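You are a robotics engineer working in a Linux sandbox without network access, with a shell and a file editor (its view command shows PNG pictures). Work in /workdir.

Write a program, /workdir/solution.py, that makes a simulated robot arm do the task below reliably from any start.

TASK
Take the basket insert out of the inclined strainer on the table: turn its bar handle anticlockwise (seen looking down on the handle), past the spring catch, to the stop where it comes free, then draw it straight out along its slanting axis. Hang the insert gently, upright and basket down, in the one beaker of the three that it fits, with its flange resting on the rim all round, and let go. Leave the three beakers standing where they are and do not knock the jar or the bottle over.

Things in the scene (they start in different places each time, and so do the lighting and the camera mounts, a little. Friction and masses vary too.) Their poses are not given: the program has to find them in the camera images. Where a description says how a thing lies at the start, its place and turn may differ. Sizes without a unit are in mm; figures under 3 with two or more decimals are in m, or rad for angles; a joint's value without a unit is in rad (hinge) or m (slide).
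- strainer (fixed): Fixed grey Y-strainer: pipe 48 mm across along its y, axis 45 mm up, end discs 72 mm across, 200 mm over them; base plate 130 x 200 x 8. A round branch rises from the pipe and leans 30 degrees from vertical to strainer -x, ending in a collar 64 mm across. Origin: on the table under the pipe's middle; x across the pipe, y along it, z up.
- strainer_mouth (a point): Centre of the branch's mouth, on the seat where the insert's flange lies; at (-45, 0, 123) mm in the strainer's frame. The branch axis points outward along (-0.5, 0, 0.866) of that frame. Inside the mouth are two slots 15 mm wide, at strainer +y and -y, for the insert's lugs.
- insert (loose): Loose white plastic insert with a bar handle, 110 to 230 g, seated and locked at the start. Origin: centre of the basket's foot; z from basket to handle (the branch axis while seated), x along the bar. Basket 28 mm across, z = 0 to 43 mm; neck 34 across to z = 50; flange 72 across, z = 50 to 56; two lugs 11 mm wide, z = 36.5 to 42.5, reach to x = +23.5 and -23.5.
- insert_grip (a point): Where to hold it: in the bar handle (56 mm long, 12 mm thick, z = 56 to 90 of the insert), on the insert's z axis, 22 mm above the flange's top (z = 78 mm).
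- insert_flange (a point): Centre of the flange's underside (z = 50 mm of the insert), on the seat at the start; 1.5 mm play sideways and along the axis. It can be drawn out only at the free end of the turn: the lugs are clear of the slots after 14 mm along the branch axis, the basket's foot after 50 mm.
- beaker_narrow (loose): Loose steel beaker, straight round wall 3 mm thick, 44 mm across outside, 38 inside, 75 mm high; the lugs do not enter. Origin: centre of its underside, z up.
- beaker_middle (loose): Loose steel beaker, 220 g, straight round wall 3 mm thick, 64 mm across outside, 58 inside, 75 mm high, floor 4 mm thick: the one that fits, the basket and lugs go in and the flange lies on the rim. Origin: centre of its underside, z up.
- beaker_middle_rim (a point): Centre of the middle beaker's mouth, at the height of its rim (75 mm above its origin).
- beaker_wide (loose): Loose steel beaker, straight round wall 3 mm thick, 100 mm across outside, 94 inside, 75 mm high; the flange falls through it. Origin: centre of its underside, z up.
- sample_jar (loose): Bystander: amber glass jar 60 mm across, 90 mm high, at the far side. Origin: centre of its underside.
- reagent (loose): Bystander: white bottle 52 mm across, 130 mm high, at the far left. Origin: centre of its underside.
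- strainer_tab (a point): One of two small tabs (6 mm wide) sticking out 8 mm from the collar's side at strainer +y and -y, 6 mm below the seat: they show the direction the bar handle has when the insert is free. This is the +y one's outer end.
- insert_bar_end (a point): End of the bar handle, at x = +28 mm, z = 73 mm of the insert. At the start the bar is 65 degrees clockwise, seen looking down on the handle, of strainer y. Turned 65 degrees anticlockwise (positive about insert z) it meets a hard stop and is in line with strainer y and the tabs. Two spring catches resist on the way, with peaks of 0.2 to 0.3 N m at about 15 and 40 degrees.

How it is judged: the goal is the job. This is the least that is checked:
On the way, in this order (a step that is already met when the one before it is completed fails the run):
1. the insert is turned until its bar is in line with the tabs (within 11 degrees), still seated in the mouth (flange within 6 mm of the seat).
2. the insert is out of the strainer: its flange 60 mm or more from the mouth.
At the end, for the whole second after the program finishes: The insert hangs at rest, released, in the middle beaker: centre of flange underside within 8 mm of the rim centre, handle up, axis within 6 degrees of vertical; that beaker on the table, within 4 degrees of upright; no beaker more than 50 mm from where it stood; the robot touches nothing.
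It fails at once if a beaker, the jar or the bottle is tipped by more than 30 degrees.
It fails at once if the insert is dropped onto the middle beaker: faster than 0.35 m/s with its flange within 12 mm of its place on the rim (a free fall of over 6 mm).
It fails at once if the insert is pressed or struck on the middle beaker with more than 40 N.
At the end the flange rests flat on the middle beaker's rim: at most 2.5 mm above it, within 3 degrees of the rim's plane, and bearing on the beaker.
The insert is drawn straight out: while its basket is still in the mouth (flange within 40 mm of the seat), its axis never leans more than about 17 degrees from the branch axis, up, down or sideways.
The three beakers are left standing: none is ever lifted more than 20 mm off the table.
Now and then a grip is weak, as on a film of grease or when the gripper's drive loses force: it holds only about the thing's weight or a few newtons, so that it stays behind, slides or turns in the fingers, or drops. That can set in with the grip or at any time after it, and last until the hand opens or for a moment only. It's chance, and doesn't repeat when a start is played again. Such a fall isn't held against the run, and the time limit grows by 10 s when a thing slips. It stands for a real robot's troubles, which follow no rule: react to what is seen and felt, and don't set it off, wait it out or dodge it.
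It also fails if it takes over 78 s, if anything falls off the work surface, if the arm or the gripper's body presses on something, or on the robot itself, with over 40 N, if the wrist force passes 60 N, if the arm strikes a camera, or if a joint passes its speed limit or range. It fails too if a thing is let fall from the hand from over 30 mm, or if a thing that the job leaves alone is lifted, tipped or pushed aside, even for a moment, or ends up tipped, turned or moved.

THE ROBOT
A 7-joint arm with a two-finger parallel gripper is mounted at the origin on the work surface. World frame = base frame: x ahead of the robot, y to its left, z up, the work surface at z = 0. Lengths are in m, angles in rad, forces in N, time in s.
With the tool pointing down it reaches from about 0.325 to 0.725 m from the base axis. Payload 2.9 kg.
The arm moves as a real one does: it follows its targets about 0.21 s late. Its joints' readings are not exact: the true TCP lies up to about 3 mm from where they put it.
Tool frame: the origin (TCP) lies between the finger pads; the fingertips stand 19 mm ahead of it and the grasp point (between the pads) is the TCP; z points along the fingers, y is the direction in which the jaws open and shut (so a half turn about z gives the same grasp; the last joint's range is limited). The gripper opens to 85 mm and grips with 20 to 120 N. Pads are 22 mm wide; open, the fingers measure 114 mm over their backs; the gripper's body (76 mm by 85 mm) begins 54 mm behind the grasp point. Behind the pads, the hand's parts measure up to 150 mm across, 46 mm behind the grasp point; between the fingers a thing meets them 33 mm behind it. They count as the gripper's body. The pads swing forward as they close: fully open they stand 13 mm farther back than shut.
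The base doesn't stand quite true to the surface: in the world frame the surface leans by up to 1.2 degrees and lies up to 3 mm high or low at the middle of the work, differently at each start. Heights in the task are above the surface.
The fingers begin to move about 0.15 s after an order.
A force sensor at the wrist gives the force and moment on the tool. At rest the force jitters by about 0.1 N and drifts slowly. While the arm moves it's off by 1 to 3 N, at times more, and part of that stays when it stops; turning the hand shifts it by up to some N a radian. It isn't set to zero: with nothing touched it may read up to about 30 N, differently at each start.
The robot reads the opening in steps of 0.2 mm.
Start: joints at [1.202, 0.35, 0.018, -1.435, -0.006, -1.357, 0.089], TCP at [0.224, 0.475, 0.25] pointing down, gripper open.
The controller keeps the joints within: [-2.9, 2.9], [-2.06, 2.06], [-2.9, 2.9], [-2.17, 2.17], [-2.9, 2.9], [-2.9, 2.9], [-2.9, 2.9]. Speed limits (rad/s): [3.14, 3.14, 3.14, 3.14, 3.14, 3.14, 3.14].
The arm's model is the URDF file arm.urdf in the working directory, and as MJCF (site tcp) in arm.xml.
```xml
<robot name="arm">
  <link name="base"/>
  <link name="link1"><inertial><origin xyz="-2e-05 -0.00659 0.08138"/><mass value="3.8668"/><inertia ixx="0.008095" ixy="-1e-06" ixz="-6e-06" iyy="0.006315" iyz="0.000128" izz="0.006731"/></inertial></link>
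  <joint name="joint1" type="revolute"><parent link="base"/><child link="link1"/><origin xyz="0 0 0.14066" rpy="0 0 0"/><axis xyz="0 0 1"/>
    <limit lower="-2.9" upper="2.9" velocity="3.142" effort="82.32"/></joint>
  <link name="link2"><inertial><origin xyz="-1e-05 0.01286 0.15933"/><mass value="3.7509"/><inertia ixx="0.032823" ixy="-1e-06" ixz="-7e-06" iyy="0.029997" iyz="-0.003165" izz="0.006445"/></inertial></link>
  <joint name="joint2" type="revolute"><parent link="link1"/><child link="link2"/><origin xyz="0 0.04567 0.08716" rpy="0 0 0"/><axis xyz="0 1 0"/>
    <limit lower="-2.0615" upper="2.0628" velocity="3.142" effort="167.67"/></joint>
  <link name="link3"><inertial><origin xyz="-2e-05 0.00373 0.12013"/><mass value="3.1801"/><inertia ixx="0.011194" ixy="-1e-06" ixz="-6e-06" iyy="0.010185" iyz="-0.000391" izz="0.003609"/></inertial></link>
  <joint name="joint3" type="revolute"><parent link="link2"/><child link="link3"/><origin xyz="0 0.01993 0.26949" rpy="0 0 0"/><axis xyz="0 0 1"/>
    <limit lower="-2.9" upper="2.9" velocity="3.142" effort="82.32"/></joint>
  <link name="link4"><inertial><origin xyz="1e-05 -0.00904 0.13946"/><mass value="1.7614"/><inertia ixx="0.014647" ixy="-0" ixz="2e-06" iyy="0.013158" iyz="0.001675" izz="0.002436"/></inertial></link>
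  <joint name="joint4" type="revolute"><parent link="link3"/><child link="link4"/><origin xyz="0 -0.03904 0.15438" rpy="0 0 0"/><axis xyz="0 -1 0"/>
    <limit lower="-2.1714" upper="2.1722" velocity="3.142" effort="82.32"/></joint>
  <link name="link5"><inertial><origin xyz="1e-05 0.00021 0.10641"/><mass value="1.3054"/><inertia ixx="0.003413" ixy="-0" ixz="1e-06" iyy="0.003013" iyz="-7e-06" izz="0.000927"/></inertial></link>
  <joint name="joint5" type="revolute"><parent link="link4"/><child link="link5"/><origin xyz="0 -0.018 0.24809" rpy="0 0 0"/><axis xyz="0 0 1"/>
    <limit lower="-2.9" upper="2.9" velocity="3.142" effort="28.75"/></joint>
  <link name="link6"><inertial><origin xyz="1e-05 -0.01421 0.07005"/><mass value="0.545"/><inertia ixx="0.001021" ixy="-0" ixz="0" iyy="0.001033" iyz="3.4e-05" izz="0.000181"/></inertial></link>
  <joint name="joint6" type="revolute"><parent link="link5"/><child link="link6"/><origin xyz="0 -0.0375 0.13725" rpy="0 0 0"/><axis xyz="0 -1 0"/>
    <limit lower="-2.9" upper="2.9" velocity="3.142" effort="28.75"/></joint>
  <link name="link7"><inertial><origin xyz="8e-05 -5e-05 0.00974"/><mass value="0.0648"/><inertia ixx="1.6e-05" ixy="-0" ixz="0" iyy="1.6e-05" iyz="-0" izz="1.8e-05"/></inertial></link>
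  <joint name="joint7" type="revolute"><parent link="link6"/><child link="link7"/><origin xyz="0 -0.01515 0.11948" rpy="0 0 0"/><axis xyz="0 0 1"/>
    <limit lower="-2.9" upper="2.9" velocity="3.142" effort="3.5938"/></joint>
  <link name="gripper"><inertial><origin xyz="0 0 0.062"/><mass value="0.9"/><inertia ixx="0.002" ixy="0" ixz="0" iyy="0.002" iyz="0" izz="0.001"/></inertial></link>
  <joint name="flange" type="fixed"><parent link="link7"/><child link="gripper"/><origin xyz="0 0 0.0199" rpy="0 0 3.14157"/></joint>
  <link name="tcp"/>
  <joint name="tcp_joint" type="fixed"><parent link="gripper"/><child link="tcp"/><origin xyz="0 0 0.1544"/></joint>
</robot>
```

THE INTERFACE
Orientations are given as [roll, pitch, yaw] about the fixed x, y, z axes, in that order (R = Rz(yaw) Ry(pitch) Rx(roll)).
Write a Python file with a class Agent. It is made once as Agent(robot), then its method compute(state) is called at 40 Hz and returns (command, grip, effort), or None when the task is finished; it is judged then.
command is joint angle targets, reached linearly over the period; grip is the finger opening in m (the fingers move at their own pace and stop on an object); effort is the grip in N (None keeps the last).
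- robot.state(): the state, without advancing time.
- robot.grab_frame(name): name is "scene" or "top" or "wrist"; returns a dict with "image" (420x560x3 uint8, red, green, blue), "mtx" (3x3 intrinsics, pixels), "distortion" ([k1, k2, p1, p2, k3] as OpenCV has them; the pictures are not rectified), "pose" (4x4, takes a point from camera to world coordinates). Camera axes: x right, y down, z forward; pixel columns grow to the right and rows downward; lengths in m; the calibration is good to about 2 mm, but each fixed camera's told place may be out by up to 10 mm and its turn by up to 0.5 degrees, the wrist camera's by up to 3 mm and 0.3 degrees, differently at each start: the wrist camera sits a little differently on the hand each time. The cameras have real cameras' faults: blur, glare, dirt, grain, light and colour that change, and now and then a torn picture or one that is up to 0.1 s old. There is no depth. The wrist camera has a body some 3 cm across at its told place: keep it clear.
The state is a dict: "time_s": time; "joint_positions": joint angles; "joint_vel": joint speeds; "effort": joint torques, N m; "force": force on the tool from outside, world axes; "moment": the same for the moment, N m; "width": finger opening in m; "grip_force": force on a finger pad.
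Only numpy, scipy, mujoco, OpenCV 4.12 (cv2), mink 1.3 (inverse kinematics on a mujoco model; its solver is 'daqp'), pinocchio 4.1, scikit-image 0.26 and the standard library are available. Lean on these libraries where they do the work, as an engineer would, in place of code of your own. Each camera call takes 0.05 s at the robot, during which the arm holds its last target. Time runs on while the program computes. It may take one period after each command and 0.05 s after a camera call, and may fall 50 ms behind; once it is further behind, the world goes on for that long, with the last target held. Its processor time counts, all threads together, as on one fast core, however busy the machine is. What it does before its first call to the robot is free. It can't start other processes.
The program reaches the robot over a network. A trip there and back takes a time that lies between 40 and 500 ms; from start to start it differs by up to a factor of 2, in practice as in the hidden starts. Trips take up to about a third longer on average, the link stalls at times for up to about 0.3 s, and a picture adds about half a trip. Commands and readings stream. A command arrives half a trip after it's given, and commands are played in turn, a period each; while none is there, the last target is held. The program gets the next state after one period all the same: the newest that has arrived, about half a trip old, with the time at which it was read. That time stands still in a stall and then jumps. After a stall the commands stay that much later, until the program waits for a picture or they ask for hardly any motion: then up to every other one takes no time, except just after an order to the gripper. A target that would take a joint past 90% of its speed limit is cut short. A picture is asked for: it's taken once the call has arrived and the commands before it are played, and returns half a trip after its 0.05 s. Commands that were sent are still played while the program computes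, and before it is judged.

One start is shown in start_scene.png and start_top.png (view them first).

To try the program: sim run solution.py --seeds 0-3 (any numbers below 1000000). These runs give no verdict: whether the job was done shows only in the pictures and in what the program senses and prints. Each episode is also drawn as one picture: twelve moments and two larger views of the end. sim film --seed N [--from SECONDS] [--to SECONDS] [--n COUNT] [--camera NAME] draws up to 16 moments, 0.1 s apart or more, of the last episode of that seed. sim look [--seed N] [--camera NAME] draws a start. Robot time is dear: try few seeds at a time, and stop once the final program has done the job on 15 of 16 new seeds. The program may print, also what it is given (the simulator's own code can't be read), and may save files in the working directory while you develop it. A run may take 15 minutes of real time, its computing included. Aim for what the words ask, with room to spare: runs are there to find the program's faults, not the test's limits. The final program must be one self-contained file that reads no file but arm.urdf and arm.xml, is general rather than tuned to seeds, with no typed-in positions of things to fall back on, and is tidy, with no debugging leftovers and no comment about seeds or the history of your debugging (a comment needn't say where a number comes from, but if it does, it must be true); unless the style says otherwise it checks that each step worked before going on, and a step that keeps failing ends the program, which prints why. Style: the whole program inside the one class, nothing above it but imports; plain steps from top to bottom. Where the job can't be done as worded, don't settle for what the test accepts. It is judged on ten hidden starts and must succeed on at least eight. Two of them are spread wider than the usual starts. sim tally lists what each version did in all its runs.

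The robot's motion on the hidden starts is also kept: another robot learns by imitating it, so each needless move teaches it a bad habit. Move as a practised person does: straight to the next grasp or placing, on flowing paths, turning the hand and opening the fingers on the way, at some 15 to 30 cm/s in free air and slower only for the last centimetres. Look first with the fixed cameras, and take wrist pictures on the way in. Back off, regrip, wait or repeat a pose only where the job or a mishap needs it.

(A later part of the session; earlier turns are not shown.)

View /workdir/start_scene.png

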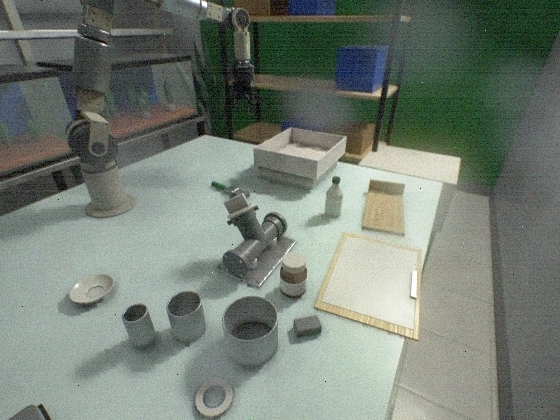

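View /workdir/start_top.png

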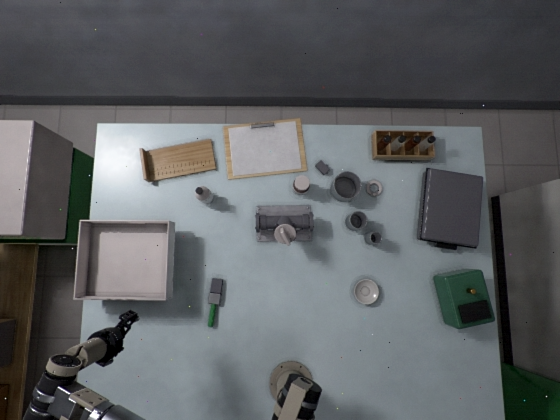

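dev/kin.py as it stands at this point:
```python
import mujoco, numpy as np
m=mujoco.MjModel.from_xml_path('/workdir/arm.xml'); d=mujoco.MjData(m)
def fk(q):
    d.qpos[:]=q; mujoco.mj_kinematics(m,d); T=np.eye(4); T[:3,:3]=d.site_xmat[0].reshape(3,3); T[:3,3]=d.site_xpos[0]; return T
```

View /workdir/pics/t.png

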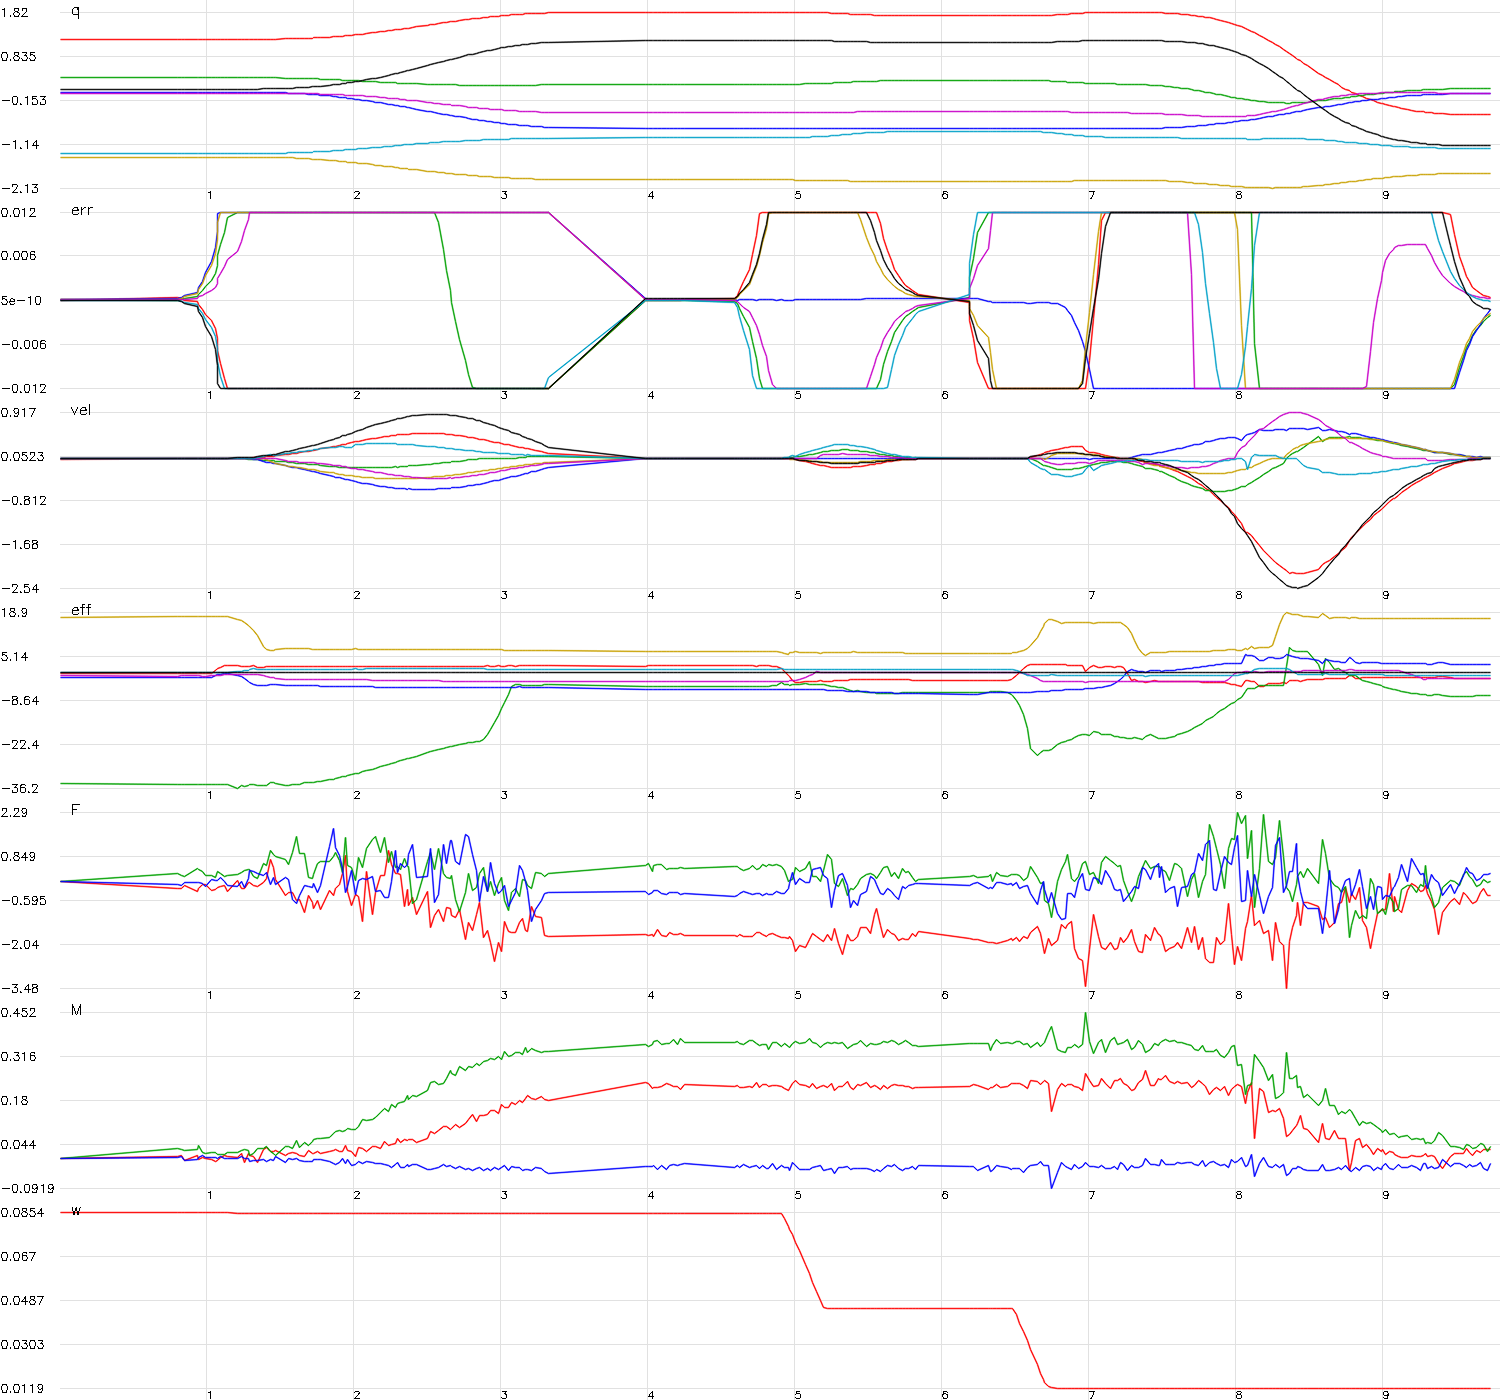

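```bash
cd /workdir/dev; cat > vis.py <<'E'
import cv2, mujoco, numpy as np
from scipy.spatial.transform import Rotation
class V:
    SHAPES = """<mujoco><worldbody>
      <body name="strainer" mocap="true">
        <geom type="box" size=".065 .1 .004" pos="0 0 .004"/>
        <geom type="cylinder" size=".024" fromto="0 -.06 .045 0 .06 .045"/>
        <geom type="cylinder" size=".029" fromto="0 .058 .045 0 .088 .045"/>
        <geom type="cylinder" size=".029" fromto="0 -.058 .045 0 -.088 .045"/>
        <geom type="cylinder" size=".036" fromto="0 .088 .045 0 .1 .045"/>
        <geom type="cylinder" size=".036" fromto="0 -.088 .045 0 -.1 .045"/>
        <geom type="cylinder" size=".027" fromto="0 0 .045 -.045 0 .123"/>
      </body>
      <body name="insert" mocap="true">
        <geom type="cylinder" size=".014" fromto="0 0 -.05 0 0 0"/>
        <geom type="cylinder" size=".036" fromto="0 0 0 0 0 .006"/>
        <geom type="box" size=".028 .006 .017" pos="0 0 .023"/>
      </body>
      <body name="beaker" mocap="true">
        <geom type="cylinder" size=".032" fromto="0 0 -.075 0 0 0"/>
        <geom type="cylinder" size=".029" fromto="0 0 -.01 0 0 0"/>
      </body>
      <body name="pads" mocap="true">
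        <geom type="box" size=".011 .0001 .018" pos="0 .0427 -.014"/>
        <geom type="box" size=".011 .0001 .018" pos="0 -.0427 -.014"/>
      </body>
    </worldbody></mujoco>"""
    def __init__(self):
        self.shapes=mujoco.MjModel.from_xml_string(self.SHAPES); self.placed=mujoco.MjData(self.shapes)
    @staticmethod
    def frame(position=(0,0,0), turn=(0,0,0)):
        T=np.eye(4); T[:3,:3]=cv2.Rodrigues(np.array(turn,float))[0]; T[:3,3]=position; return T
    @staticmethod
    def apply(T,P): return P@T[:3,:3].T+T[:3,3]
    def project(self,pic,P):
        c=(P-pic['pose'][:3,3])@pic['pose'][:3,:3]
        x,y=c[...,0]/c[...,2],c[...,1]/c[...,2];k1,k2,p1,p2,k3=pic['distortion'];r=x*x+y*y
        s=1+r*(k1+r*(k2+r*k3));K=pic['mtx']
        return np.stack([K[0,0]*(x*s+2*p1*x*y+p2*(r+2*x*x))+K[0,2],K[1,1]*(y*s+p1*(r+2*y*y)+2*p2*x*y)+K[1,2]],-1)
    def outline(self,pic,name,poses,step=.003,rows=416):
        m,d=self.shapes,self.placed
        d.mocap_pos[:]=(0,0,-9)
        for n,T in poses.items():
            k=m.body(n).mocapid[0]; d.mocap_pos[k]=T[:3,3]; mujoco.mju_mat2Quat(d.mocap_quat[k],T[:3,:3].ravel())
        mujoco.mj_kinematics(m,d)
        eye=pic['pose'][:3,3].copy(); P=[];D=[]
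        for g in np.flatnonzero(m.geom_bodyid==m.body(name).id):
            R,c,size=d.geom_xmat[g].reshape(3,3),d.geom_xpos[g],m.geom_size[g]+5e-5
            curves=[]
            if m.geom_type[g]==mujoco.mjtGeom.mjGEOM_BOX:
                for axis in np.eye(3):
                    for a,b in((1,1),(1,-1),(-1,1),(-1,-1)):
                        mid=a*np.roll(axis,1)+b*np.roll(axis,2)
                        curves.append(np.linspace(mid-axis,mid+axis,int(2*size@axis/step)+1)*size)
            else:
                r,h=size[:2]; e=(eye-c)@R
                a=np.linspace(0,2*np.pi,int(2*np.pi*r/step))
                curves+=[np.c_[r*np.cos(a),r*np.sin(a),np.full_like(a,z)] for z in(h,-h)]
                if np.hypot(*e[:2])>r:
                    z=np.linspace(-h,h,int(2*h/step)+1)
                    for a in np.arctan2(e[1],e[0])+np.array([1,-1])*np.arccos(r/np.hypot(*e[:2])):
                        curves.append(np.c_[z*0+r*np.cos(a),z*0+r*np.sin(a),z])
            for cv in curves:
                P.append(cv[:-1]@R.T+c); D.append(cv[1:]@R.T+c)
        A,B=np.vstack(P),np.vstack(D)
        d_=B-A; P=(A+B)/2
        rays=P-eye; far=np.linalg.norm(rays,axis=1); hit=np.empty(len(P)); ids=np.empty(len(P),np.int32)
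        for i in range(len(P)): hit[i]=mujoco.mj_ray(m,d,eye,rays[i]/far[i],None,1,-1,ids[:1])
        uv=self.project(pic,P); t=self.project(pic,B)-self.project(pic,A); ln=np.linalg.norm(t,axis=1)
        ok=((hit<0)|(hit>far-.001))&(uv>4).all(1)&(uv<(556,rows)).all(1)&(ln>.3*np.median(ln))
        n=t[ok,::-1]*(1,-1)/ln[ok,None]
        return self.apply(np.linalg.inv(poses[name]),P[ok]),n
    def gradient(self,pic,blur):
        L=np.log(cv2.medianBlur(pic['image'],3).astype(np.float32)+25)
        L=L@np.float32([[.33,-1.5],[.34,1.5],[.33,0]])
        L=cv2.GaussianBlur(L,(0,0),blur)
        return np.dstack([cv2.Sobel(L,-1,1,0,scale=1/8),cv2.Sobel(L,-1,0,1,scale=1/8)])
    def response(self,G,uv,n):
        g=cv2.remap(G,uv.astype(np.float32),None,cv2.INTER_LINEAR)
        n=n.astype(np.float32);nx,ny=n[:,:1],n[:,1:]
        across=np.hypot(g[...,0]*nx+g[...,2]*ny,g[...,1]*nx+g[...,3]*ny)
        along=np.hypot(g[...,0]*ny-g[...,2]*nx,g[...,1]*ny-g[...,3]*nx)
        return across,across**2/(across**2+4*along**2+.012**2)
    def search(self,pic,name,poses,reach,step,rows=416):
        P,n=self.outline(pic,name,poses,.005,rows);W=self.apply(poses[name],P)
        a=np.arange(-reach,reach+1e-6,step);S=np.stack(np.meshgrid(a,a,[0]),-1).reshape(-1,3)
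        uv=self.project(pic,W);J=np.stack([(self.project(pic,W+.001*e)-uv)/.001 for e in np.eye(3)],1)
        s=self.response(self.gradient(pic,1.5),uv[:,None]+S@J,n)[1].mean(0)
        return self.frame(S[s.argmax()])@poses[name],s.max()
    def fit(self,pic,name,poses,sigma,rows=416,spread=(4,2,1)):
        G=self.gradient(pic,.8);T0=poses[name];x=np.zeros(6);sigma=np.array(sigma)
        at=lambda x:T0@self.frame(x[:3],x[3:])
        for wide in spread:
            P,n=self.outline(pic,name,{**poses,name:at(x)},.003,rows)
            uv=self.project(pic,self.apply(at(x),P))
            J=np.stack([((self.project(pic,self.apply(at(x+1e-4*e),P))-uv)*n).sum(1)/1e-4 for e in np.eye(6)],1)
            o=np.arange(-3*wide,3*wide+.1,.25)
            a,s=self.response(G,uv[:,None]+o[None,:,None]*n[:,None],n)
            a=cv2.GaussianBlur(a,(5,1),0)
            peak=np.zeros_like(s);peak[:,1:-1]=(a[:,1:-1]>=a[:,2:])&(a[:,1:-1]>a[:,:-2])
            s=s*peak*np.minimum(a/.05,1)**.5;dx=np.zeros(6)
            for w in wide*np.geomspace(1,.6,8):
                like=s*np.exp(-.5*((o-(J@dx)[:,None])/w)**2);tot=like.sum(1)+1e-9
                wt=tot/(tot+.2)/(2*w)**2
                H=J.T*wt@J+np.diag(sigma**-2.)
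                dx=np.linalg.solve(H,J.T*wt@(like@o/tot)-x/sigma**2)
            x=x+dx
        self.x=x;self.sd=np.sqrt(np.diag(np.linalg.inv(H)))
        return at(x),np.mean(tot>.15)
    def draw(self,im,pic,name,poses,k,rows=416):
        P,n=self.outline(pic,name,poses,.003,rows)
        for u in self.project(pic,self.apply(poses[name],P)): cv2.circle(im,tuple(np.int32((u+.5)*k)),1,(255,0,0),-1)
def big(pic,k): 
    im=pic['image'].astype(float);im=(255*(im/np.percentile(im,99.5)).clip(0,1)**.7).astype(np.uint8)
    return cv2.resize(im,None,fx=k,fy=k,interpolation=cv2.INTER_CUBIC)
E
cat > v5.py <<'E'
import pickle,glob,time;from vis import *;from kin import fk
np.set_printoptions(precision=2,suppress=True,linewidth=150)
v=V();F=v.frame;l=[]
for f in sorted(glob.glob('../data/p*.pkl')):
    o=pickle.load(open(f,'rb'));pic=o['fr'][2][1];T=fk(o['st']['joint_positions'])
    T1,s=v.search(pic,'pads',{'pads':T},.004,.0005)
    T1,s=v.fit(pic,'pads',{'pads':T1},[.003]*3+[1e-4]*3,spread=(2,1))
    print((np.linalg.inv(T)@T1)[:3,3]*1e3,s,v.sd[:3]*1e3)
    im=big(pic,3);v.draw(im,pic,'pads',{'pads':T1},3);l.append(im[780:1150,:1300])
cv2.imwrite('../pics/s.png',np.vstack(l[:4])[...,::-1])
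l=[]
SEAT=F((-.045,0,.123),(0,-np.pi/6,0))
for k,c,b in((0,(.443,.21,-20),(.365,-.229)),(1,(.557,.071,0),(.722,-.094)),(3,(.506,.11,-10),(.488,-.076))):
    o=pickle.load(open('../data/w%d.pkl'%k,'rb'))
    for i in(3,4,5,6):
        pic=o['fr'][i][1];t=time.time()
        S=F((c[0],c[1],0),(0,0,np.radians(c[2])));I=lambda S:S@SEAT@F(turn=(0,0,np.radians(25)))
        S,s0=v.search(pic,'strainer',{'strainer':S,'insert':I(S)},.03,.002,260)
        S,s=v.fit(pic,'strainer',{'strainer':S,'insert':I(S)},[.01,.01,.005,.012,.012,.1],260)
        A,s2=v.fit(pic,'insert',{'strainer':S,'insert':I(S)},[.003,.003,.003,.02,.02,.1],260)
        print(k,i,(S@SEAT)[:3,3]*1e3,Rotation.from_matrix(S[:3,:3]).as_euler('xyz',True),'%.2f %.2f %.2f'%(s0,s,s2),A[:3,3]*1e3,v.x[:3]*1e3,np.degrees(v.x[3:]),round(time.time()-t,2))
        if i==5:
            im=big(pic,3)
            for n in('strainer','insert'):v.draw(im,pic,n,{'strainer':S,'insert':A},3)
            l.append(im[230:900,330:1500])
cv2.imwrite('../pics/t.png',np.vstack(l)[...,::-1])
E
OMP_NUM_THREADS=1 python v5.py
```

View /workdir/pics/t.png

View /workdir/pics/s.png

```text
[-0.83 -2.53 -1.32] 0.5413533834586466 [0.12 0.06 0.17]
[-0.76  0.7  -0.76] 0.5864661654135338 [0.1  0.07 0.23]
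[ 1.4   0.43 -3.2 ] 0.6015037593984962 [0.1  0.07 0.21]
[-1.18  0.64 -1.29] 0.6165413533834586 [0.11 0.07 0.21]
[1.6  0.47 0.6 ] 0.5488721804511278 [0.1  0.07 0.21]
[2.88 0.21 0.84] 0.5338345864661654 [0.11 0.07 0.19]
0 3 [402.97 217.89 122.29] [ -1.55   0.41 -19.08] 0.57 0.59 0.71 [403.13 217.19 123.05] [ 0.36 -0.86  0.47] [ 0.3   0.43 -0.04] 0.14
0 4 [402.97 218.12 122.58] [ -1.61   0.45 -19.13] 0.58 0.60 0.72 [403.12 217.16 122.81] [ 0.09 -0.99 -0.05] [0.25 0.48 0.08] 0.16
0 5 [403.09 218.17 122.53] [ -1.66   0.49 -19.15] 0.57 0.59 0.72 [403.05 217.16 122.98] [ 0.01 -1.08  0.23] [0.05 0.43 0.54] 0.14
0 6 [402.89 218.9  123.08] [ -1.96   0.52 -19.35] 0.59 0.59 0.65 [402.82 217.28 123.41] [-0.16 -1.65  0.01] [ 0.91 -2.69  0.23] 0.12
1 3 [495.83  69.47 116.17] [-1.7  -1.27  0.4 ] 0.55 0.59 0.79 [496.9   66.44 118.66] [ 0.62 -3.73  1.51] [-0.33  0.49 -0.6 ] 0.13
1 4 [495.77  69.17 116.8 ] [-1.42 -1.16  0.38] 0.57 0.61 0.80 [497.07  66.47 117.79] [ 0.27 -3.15  0.12] [ 1.88  0.23 -2.47] 0.13
1 5 [495.83  69.09 117.  ] [-1.33 -1.09  0.37] 0.57 0.61 0.82 [497.05  66.48 117.72] [ 0.13 -2.96 -0.05] [ 1.74  0.24 -2.41] 0.11
1 6 [495.4  69.7 117.6] [-1.47 -1.07  0.39] 0.57 0.63 0.60 [496.78  66.7  118.3 ] [ 0.07 -3.37 -0.17] [0.   0.39 0.51] 0.11
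3 3 [457.56 125.51 115.85] [-0.84 -1.41 -9.23] 0.66 0.71 0.65 [457.76 123.5  114.97] [-0.84 -1.74 -1.05] [-0.44  0.2   3.8 ] 0.12
3 4 [457.49 125.72 116.32] [-0.85 -1.3  -9.19] 0.65 0.74 0.68 [457.6  123.67 115.01] [-1.13 -1.66 -1.37] [-0.53  0.46  4.14] 0.13
3 5 [457.51 125.75 116.12] [-0.91 -1.34 -9.21] 0.65 0.75 0.66 [457.54 123.78 115.21] [-0.99 -1.66 -0.98] [-0.35  0.34  4.07] 0.13
3 6 [457.26 125.89 117.29] [-0.73 -1.16 -9.25] 0.66 0.73 0.60 [457.19 123.17 115.21] [-1.83 -2.09 -2.  ] [ 0.02 -0.46  3.64] 0.12
```

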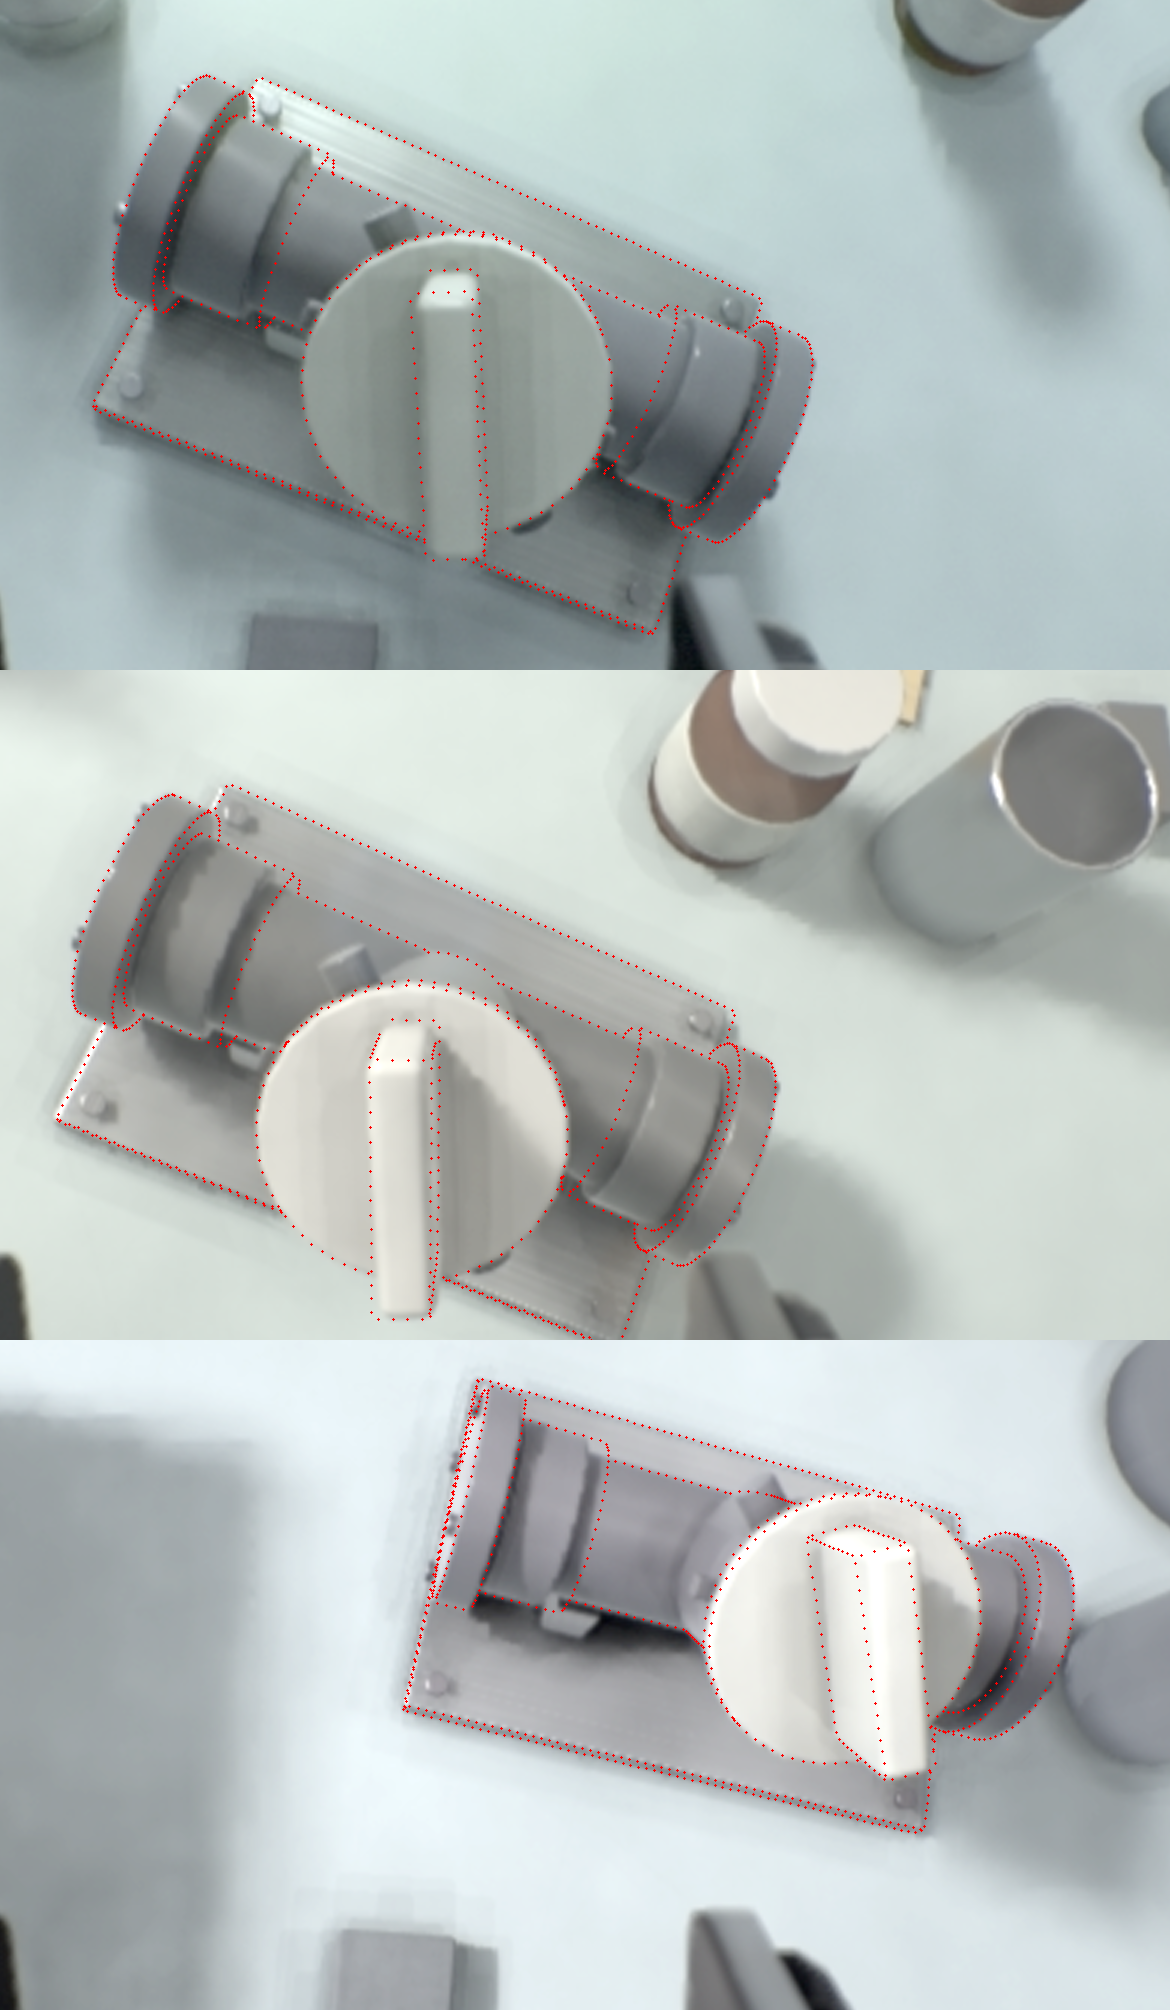

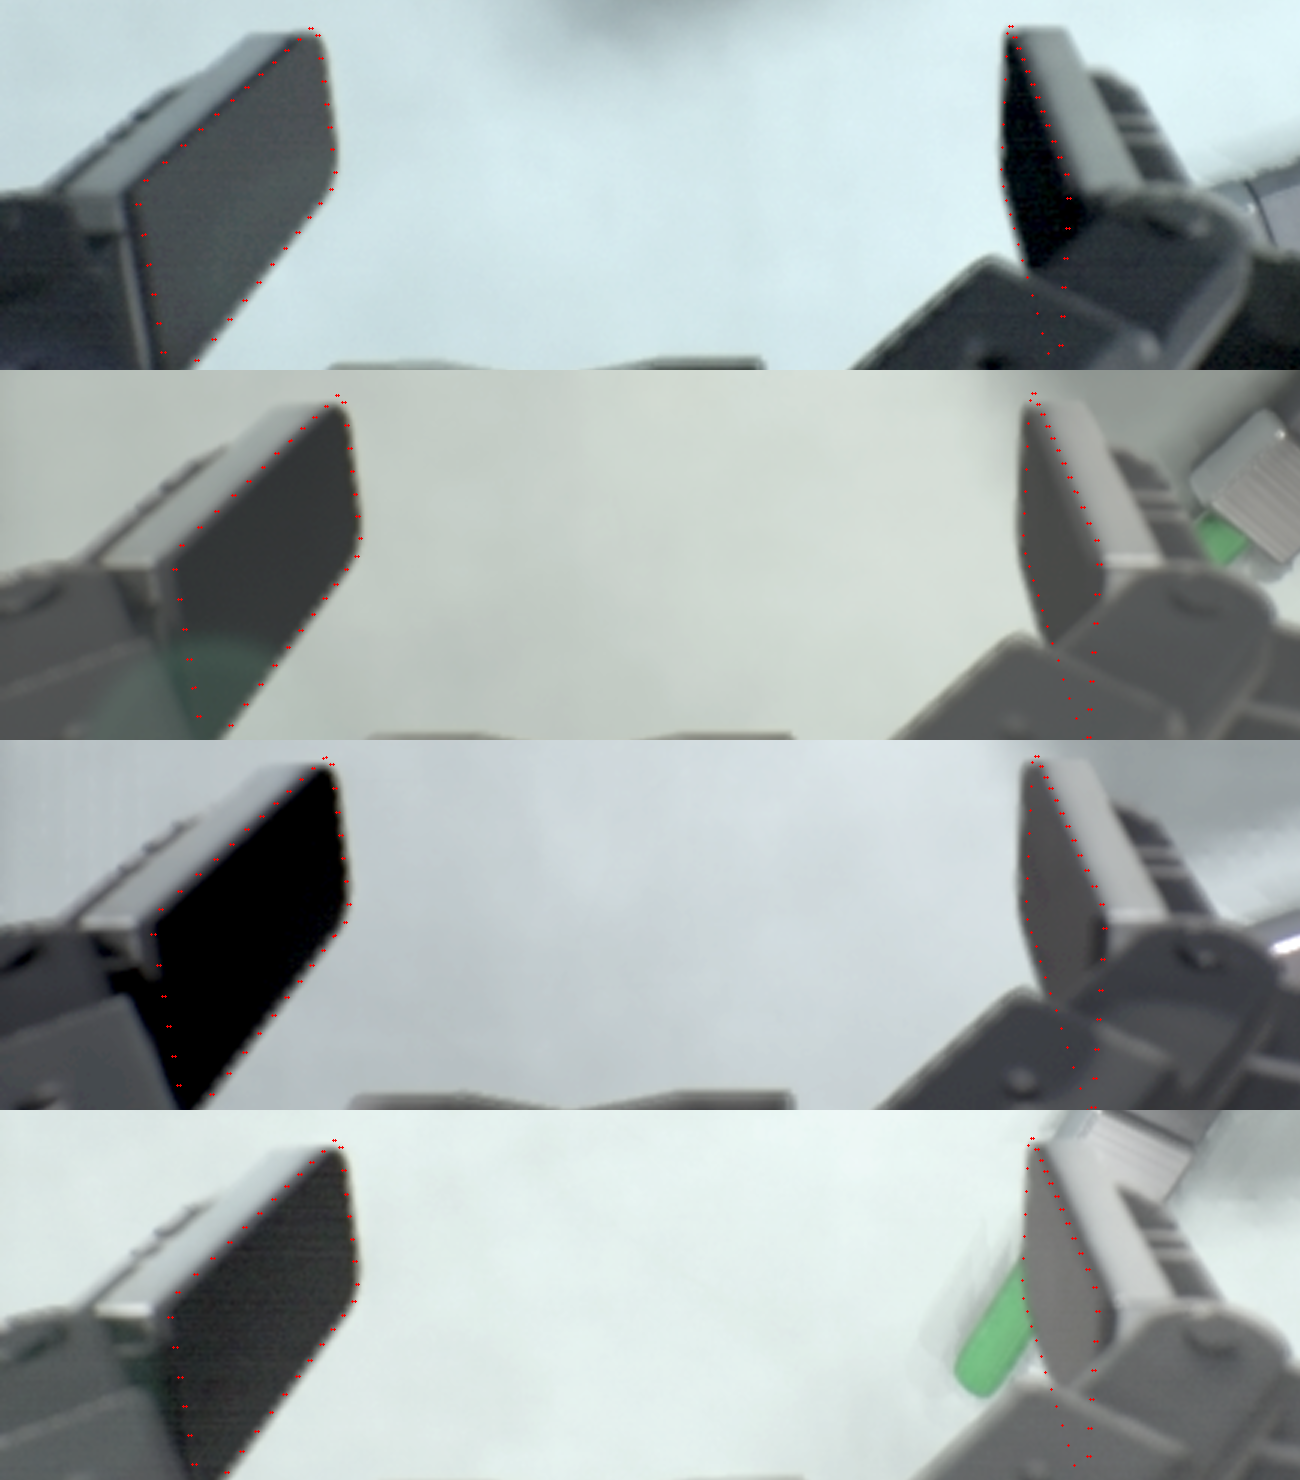

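```bash
cd /workdir/dev; python - <<'E'
s=open('vis.py').read()
s=s.replace('.058','.064').replace('size=".028 .006 .017" pos="0 0 .023"','size=".0273 .0055 .0167" pos="0 0 .0227"').replace('size=".029" fromto="0 .064','size=".0285" fromto="0 .064').replace('size=".029" fromto="0 -.064','size=".0285" fromto="0 -.064')
s=s.replace('''fromto="0 0 .045 -.045 0 .123"/>''','''fromto="0 0 .045 -.045 0 .123"/>
        <geom type="cylinder" size=".036" fromto="-.045 0 .123 -.048 0 .1282"/>''')
s=s.replace('''L=np.log(cv2.medianBlur(pic['image'],3).astype(np.float32)+25)''','''L=cv2.medianBlur(pic['image'],3).astype(np.float32);L=2*np.sqrt((L+10)/(np.median(L[::8,::8])+10))''')
open('vis.py','w').write(s)
s=open('v5.py').read()
s=s.replace("{'strainer':S,'insert':I(S)},.03","{'strainer':S},.03").replace("{'strainer':S,'insert':I(S)},[.01","{'strainer':S},[.01").replace("{'strainer':S,'insert':I(S)},[.003","{'insert':I(S)},[.003").replace("{'strainer':S,'insert':A},3","{n:S if n=='strainer' else A},3")
s=s.replace("cv2.imwrite('../pics/t.png'","""    pic=o['fr'][7][1]
    B,s0=v.search(pic,'beaker',{'beaker':F((*b,.075))},.03,.0015,260)
    B,s=v.fit(pic,'beaker',{'beaker':B},[.01,.01,.005,.012,.012,1e-4],260);print('beaker',B[:3,3]*1e3,np.degrees(v.x[3:]),s0,s,v.sd*1e3)
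    im=big(pic,4);v.draw(im,pic,'beaker',{'beaker':B},4);u=np.int32(v.project(pic,B[:3,3])*4);x0=max(0,u[0]-250);bl=globals().setdefault('bl',[]);bl.append(im[u[1]-250:u[1]+250,x0:x0+500])
cv2.imwrite('../pics/s.png',np.hstack(bl)[...,::-1])
cv2.imwrite('../pics/t.png'""")
open('v5.py','w').write(s)
E
OMP_NUM_THREADS=1 python v5.py
```

View /workdir/pics/t.png

View /workdir/pics/s.png

```text
[-1.   -2.51 -1.31] 0.5864661654135338 [0.11 0.06 0.18]
[-0.68  0.75 -0.68] 0.5789473684210527 [0.1  0.07 0.25]
[ 1.51  0.45 -3.07] 0.6240601503759399 [0.09 0.07 0.22]
[-0.08  1.57 -2.71] 0.6090225563909775 [0.1  0.07 0.24]
[1.83 0.47 0.61] 0.6240601503759399 [0.1  0.07 0.21]
[2.89 0.23 0.88] 0.48872180451127817 [0.11 0.07 0.2 ]
0 3 [403.19 217.15 123.14] [ -1.2    0.7  -18.78] 0.59 0.61 0.88 [403.21 217.15 122.75] [-0.15  0.08 -0.35] [ 0.64  0.67 -0.23] 0.11
0 4 [403.06 217.23 123.31] [ -1.2   0.7 -18.8] 0.60 0.62 0.85 [403.17 217.16 122.66] [-0.19  0.07 -0.62] [ 0.9   0.7  -0.07] 0.12
0 5 [403.11 217.16 123.21] [ -1.16   0.68 -18.77] 0.59 0.62 0.83 [403.2  217.1  122.64] [-0.17  0.06 -0.55] [0.47 0.71 0.23] 0.12
0 6 [402.74 217.43 123.68] [ -1.14   0.73 -19.05] 0.62 0.64 0.88 [403.15 217.15 122.41] [-0.23 -0.   -1.33] [1.39 0.65 1.16] 0.13
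beaker [ 365.84 -241.89   76.52] [-0.07  0.74 -0.  ] 0.76523995 0.7671232876712328 [0.21 0.22 0.93 6.18 7.86 0.1 ]
1 3 [496.79  66.62 118.18] [ 0.03 -0.56  0.82] 0.58 0.60 0.85 [497.08  66.37 117.76] [-0.08 -0.24 -0.51] [-0.7   0.75 -0.01] 0.13
1 4 [495.55  66.56 121.01] [ 0.11 -0.37  1.37] 0.59 0.63 0.81 [496.91  66.36 117.94] [-0.44 -0.06 -3.33] [-0.53  0.85  0.26] 0.15
1 5 [495.43  66.63 121.19] [ 0.05 -0.39  1.36] 0.59 0.64 0.80 [496.93  66.37 117.72] [-0.55 -0.08 -3.75] [-0.64  1.13  0.44] 0.13
1 6 [496.33  66.8  118.25] [ 0.12 -0.63  0.9 ] 0.61 0.62 0.63 [496.72  66.61 117.55] [-0.1  -0.17 -0.8 ] [-0.23  1.1   0.89] 0.12
beaker [707.53 -98.35  68.98] [ 0.28 -0.13 -0.  ] 0.7422759 0.7567567567567568 [0.23 0.19 1.03 6.26 5.33 0.1 ]
3 3 [457.42 125.03 116.77] [-0.48 -1.25 -9.08] 0.67 0.73 0.80 [457.65 123.32 115.23] [-1.04 -1.32 -1.59] [-0.47 -0.49  1.07] 0.13
3 4 [457.32 125.26 116.83] [-0.58 -1.26 -9.04] 0.66 0.73 0.79 [457.68 123.12 114.72] [-1.32 -1.62 -2.18] [-0.34 -0.45  1.  ] 0.13
3 5 [457.35 125.23 116.77] [-0.58 -1.26 -9.07] 0.67 0.74 0.77 [457.64 123.23 114.9 ] [-1.22 -1.53 -1.92] [-0.3  -0.46  1.01] 0.14
3 6 [457.13 125.72 117.87] [-0.54 -1.1  -9.17] 0.65 0.71 0.74 [457.45 122.78 114.93] [-1.98 -2.2  -2.94] [-0.42 -0.98  0.95] 0.13
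beaker [482.98 -71.24  69.95] [ 0.18 -0.41 -0.  ] 0.76483613 0.8076923076923077 [0.48 0.3  0.84 4.99 5.03 0.1 ]
```

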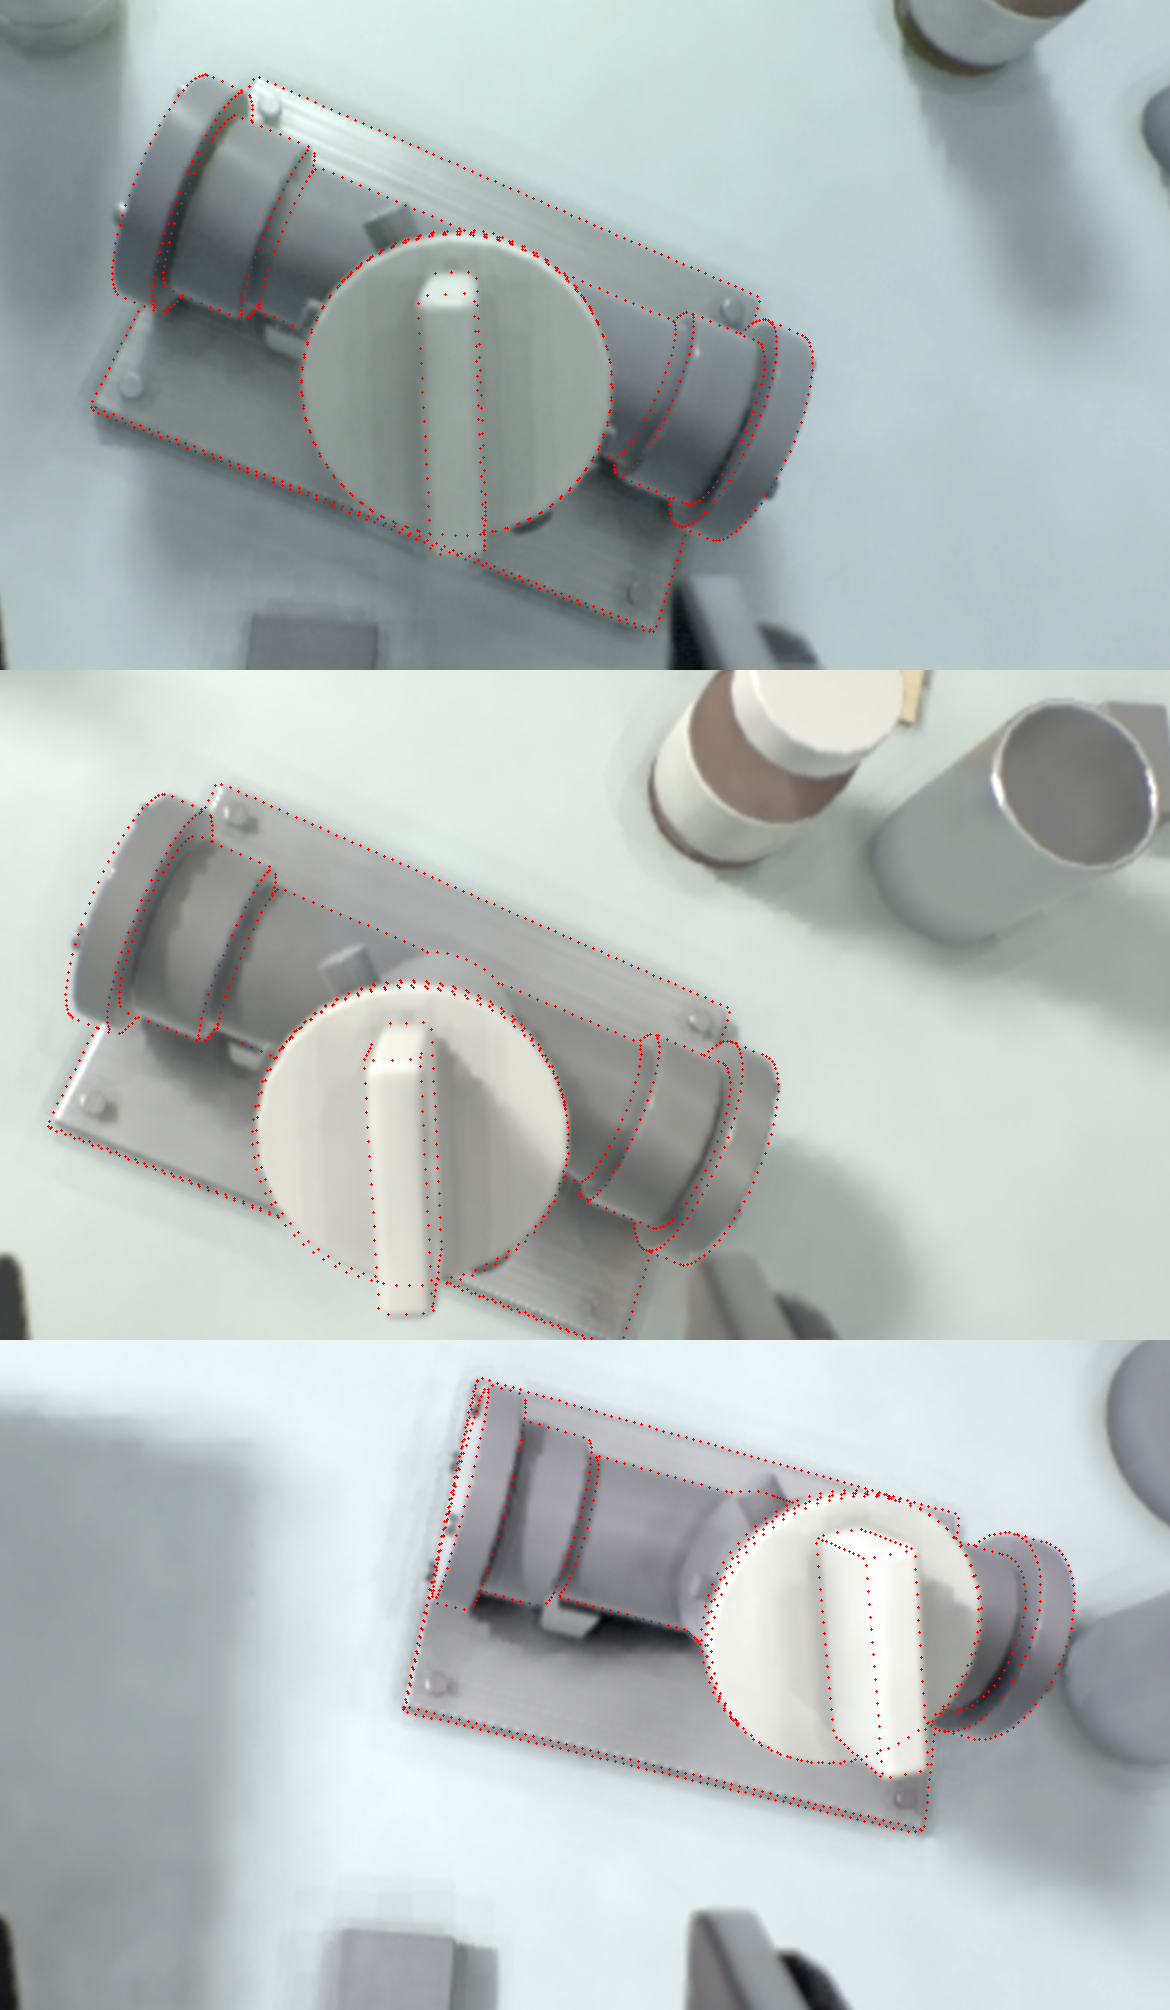

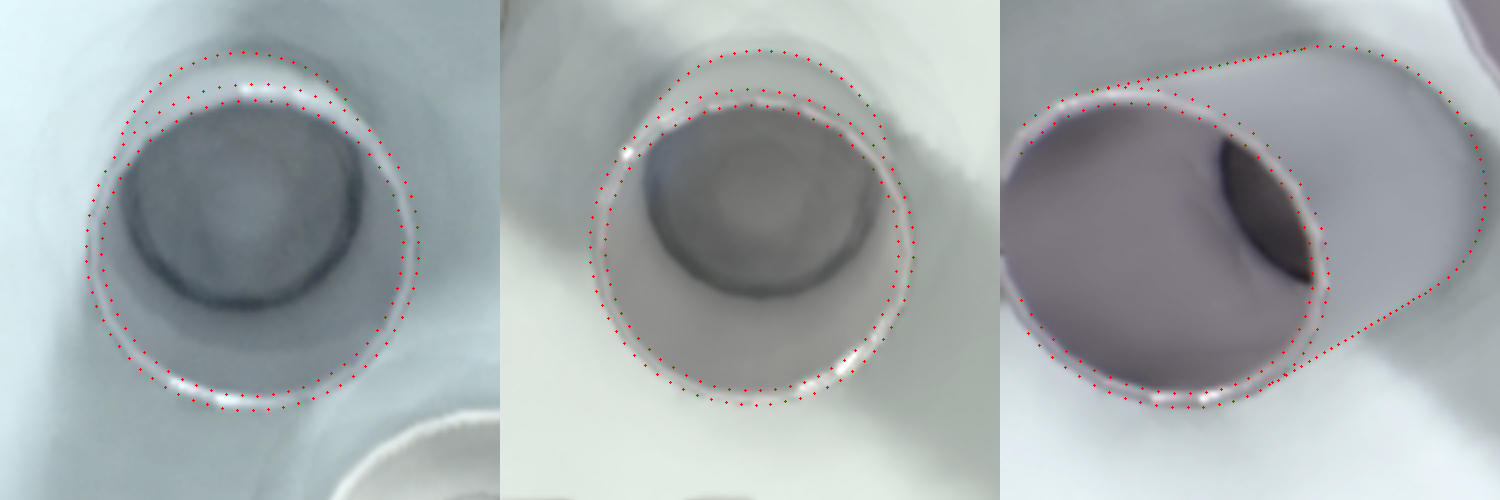

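```bash
cd /workdir/dev; python - <<'E'
s=open('vis.py').read()
s=s.replace('.0285','.028').replace('.064','.065').replace("np.minimum(a/.05,1)**.5","a/(a+self.A)").replace("np.geomspace(1,.6,8)","np.geomspace(1,.6,self.N)").replace("tot/(tot+.2)","tot/(tot+self.B)").replace("spread=(4,2,1)):","spread=None):\n        spread=spread or self.SP").replace("class V:","class V:\n    A=.05;B=.2;N=8;SP=(4,2,1)").replace("tot>.15","tot>.1")
open('vis.py','w').write(s)
E
cat > v6.py <<'E'
import pickle,glob,time;from vis import *
np.set_printoptions(precision=2,suppress=True,linewidth=170)
v=V();F=v.frame
SEAT=F((-.045,0,.123),(0,-np.pi/6,0))
for v.A,v.B,v.N,v.SP in[(.03,.2,8,(4,2,1)),(.1,.2,20,(4,2,1)),(.1,.5,20,(4,2,1)),(.2,1,20,(4,2,1)),(.1,.5,20,(3,1.5,.8))]:
  print(v.A,v.B,v.N,v.SP);rng=np.random.default_rng(0)
  for k,c in((0,(.443,.21,-20)),(1,(.557,.071,0)),(3,(.506,.11,-10))):
    o=pickle.load(open('../data/w%d.pkl'%k,'rb'));r=[]
    for i in(3,4,5)*3:
        pic=o['fr'][i][1]
        S=F((c[0],c[1],0),(0,0,np.radians(c[2])))@F(rng.uniform(-.004,.004,3),rng.uniform(-1,1,3)*[.01,.01,.06]);I=lambda S:S@SEAT@F(turn=(0,0,np.radians(25)))
        S,s0=v.search(pic,'strainer',{'strainer':S},.03,.002,260)
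        S,s=v.fit(pic,'strainer',{'strainer':S},[.01,.01,.005,.015,.015,.1],260)
        A,s2=v.fit(pic,'insert',{'insert':I(S)},[.002,.002,.002,.01,.01,.1],260,(2,1))
        r.append(np.r_[(S@SEAT)[:3,3]*1e3,Rotation.from_matrix(S[:3,:3]).as_euler('xyz',True),v.x[:3]*1e3,np.degrees(v.x[5]),s,s2])
    print('  ',np.mean(r,0),np.ptp(r,axis=0)[:10])
E
OMP_NUM_THREADS=1 python v6.py
```

```text
0.03 0.2 8 (4, 2, 1)
   [403.19 217.16 123.02  -1.17   0.71 -18.85  -0.08  -0.03  -0.13   0.18   0.64   0.85] [0.16 0.06 0.2  0.07 0.02 0.08 0.08 0.05 0.48 0.83]
   [497.16  66.61 117.22   0.12  -0.59   0.85   0.05  -0.22   0.31   0.43   0.64   0.83] [0.29 0.03 0.45 0.07 0.05 0.05 0.15 0.06 0.9  0.81]
   [457.36 125.07 116.76  -0.5   -1.28  -9.05  -1.    -1.13  -1.4    1.14   0.76   0.77] [0.18 0.25 0.2  0.14 0.03 0.09 0.14 0.12 0.34 0.17]
0.1 0.2 20 (4, 2, 1)
   [403.15 217.17 123.12  -1.15   0.73 -18.85  -0.08  -0.03  -0.18   0.28   0.56   0.78] [0.19 0.1  0.23 0.09 0.03 0.17 0.07 0.04 0.41 1.04]
   [497.24  66.59 117.1    0.13  -0.57   0.85   0.1   -0.2    0.54  -0.22   0.55   0.78] [0.25 0.04 0.41 0.05 0.04 0.05 0.11 0.05 0.77 1.04]
   [457.39 125.23 116.93  -0.52  -1.23  -9.11  -1.2   -1.23  -1.53   1.13   0.67   0.68] [0.16 0.28 0.26 0.15 0.03 0.11 0.13 0.09 0.26 0.27]
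0.1 0.5 20 (4, 2, 1)
   [403.1  217.17 123.19  -1.1    0.73 -18.9   -0.05  -0.03  -0.17   0.45   0.56   0.77] [0.22 0.1  0.3  0.18 0.03 0.27 0.08 0.02 0.41 1.02]
   [497.26  66.59 117.16   0.13  -0.54   0.83   0.06  -0.15   0.47  -0.32   0.55   0.77] [0.27 0.06 0.46 0.07 0.09 0.05 0.18 0.04 0.59 1.32]
   [457.43 125.29 117.01  -0.5   -1.19  -9.16  -1.25  -1.16  -1.36   1.19   0.67   0.68] [0.24 0.29 0.33 0.18 0.05 0.15 0.1  0.08 0.22 0.34]
0.2 1 20 (4, 2, 1)
   [402.95 217.2  123.42  -0.93   0.67 -19.09   0.02  -0.02  -0.18   0.81   0.48   0.69] [0.38 0.11 0.59 0.39 0.19 0.5  0.1  0.06 0.5  1.39]
   [497.22  66.59 117.56   0.12  -0.45   0.83  -0.03  -0.08   0.17  -0.29   0.44   0.7 ] [0.85 0.08 1.19 0.11 0.14 0.31 0.16 0.08 0.76 1.68]
   [457.26 125.51 117.69  -0.43  -1.02  -9.18  -1.17  -0.82  -1.1    1.21   0.52   0.56] [0.24 0.44 0.47 0.38 0.14 0.18 0.18 0.27 0.21 0.51]
0.1 0.5 20 (3, 1.5, 0.8)
   [403.09 217.19 123.28  -1.15   0.75 -18.81  -0.07  -0.03  -0.23   0.32   0.51   0.78] [0.29 0.1  0.39 0.29 0.06 0.44 0.1  0.04 0.42 1.12]
   [497.34  66.59 117.11   0.12  -0.5    0.84   0.    -0.13   0.53  -0.3    0.47   0.77] [0.49 0.12 0.54 0.09 0.21 0.09 0.42 0.1  0.62 1.19]
   [457.74 125.18 116.36  -0.55  -1.3   -9.25  -1.24  -1.27  -0.92   1.12   0.53   0.68] [0.32 0.28 0.5  0.08 0.03 0.11 0.09 0.13 0.29 0.43]
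```

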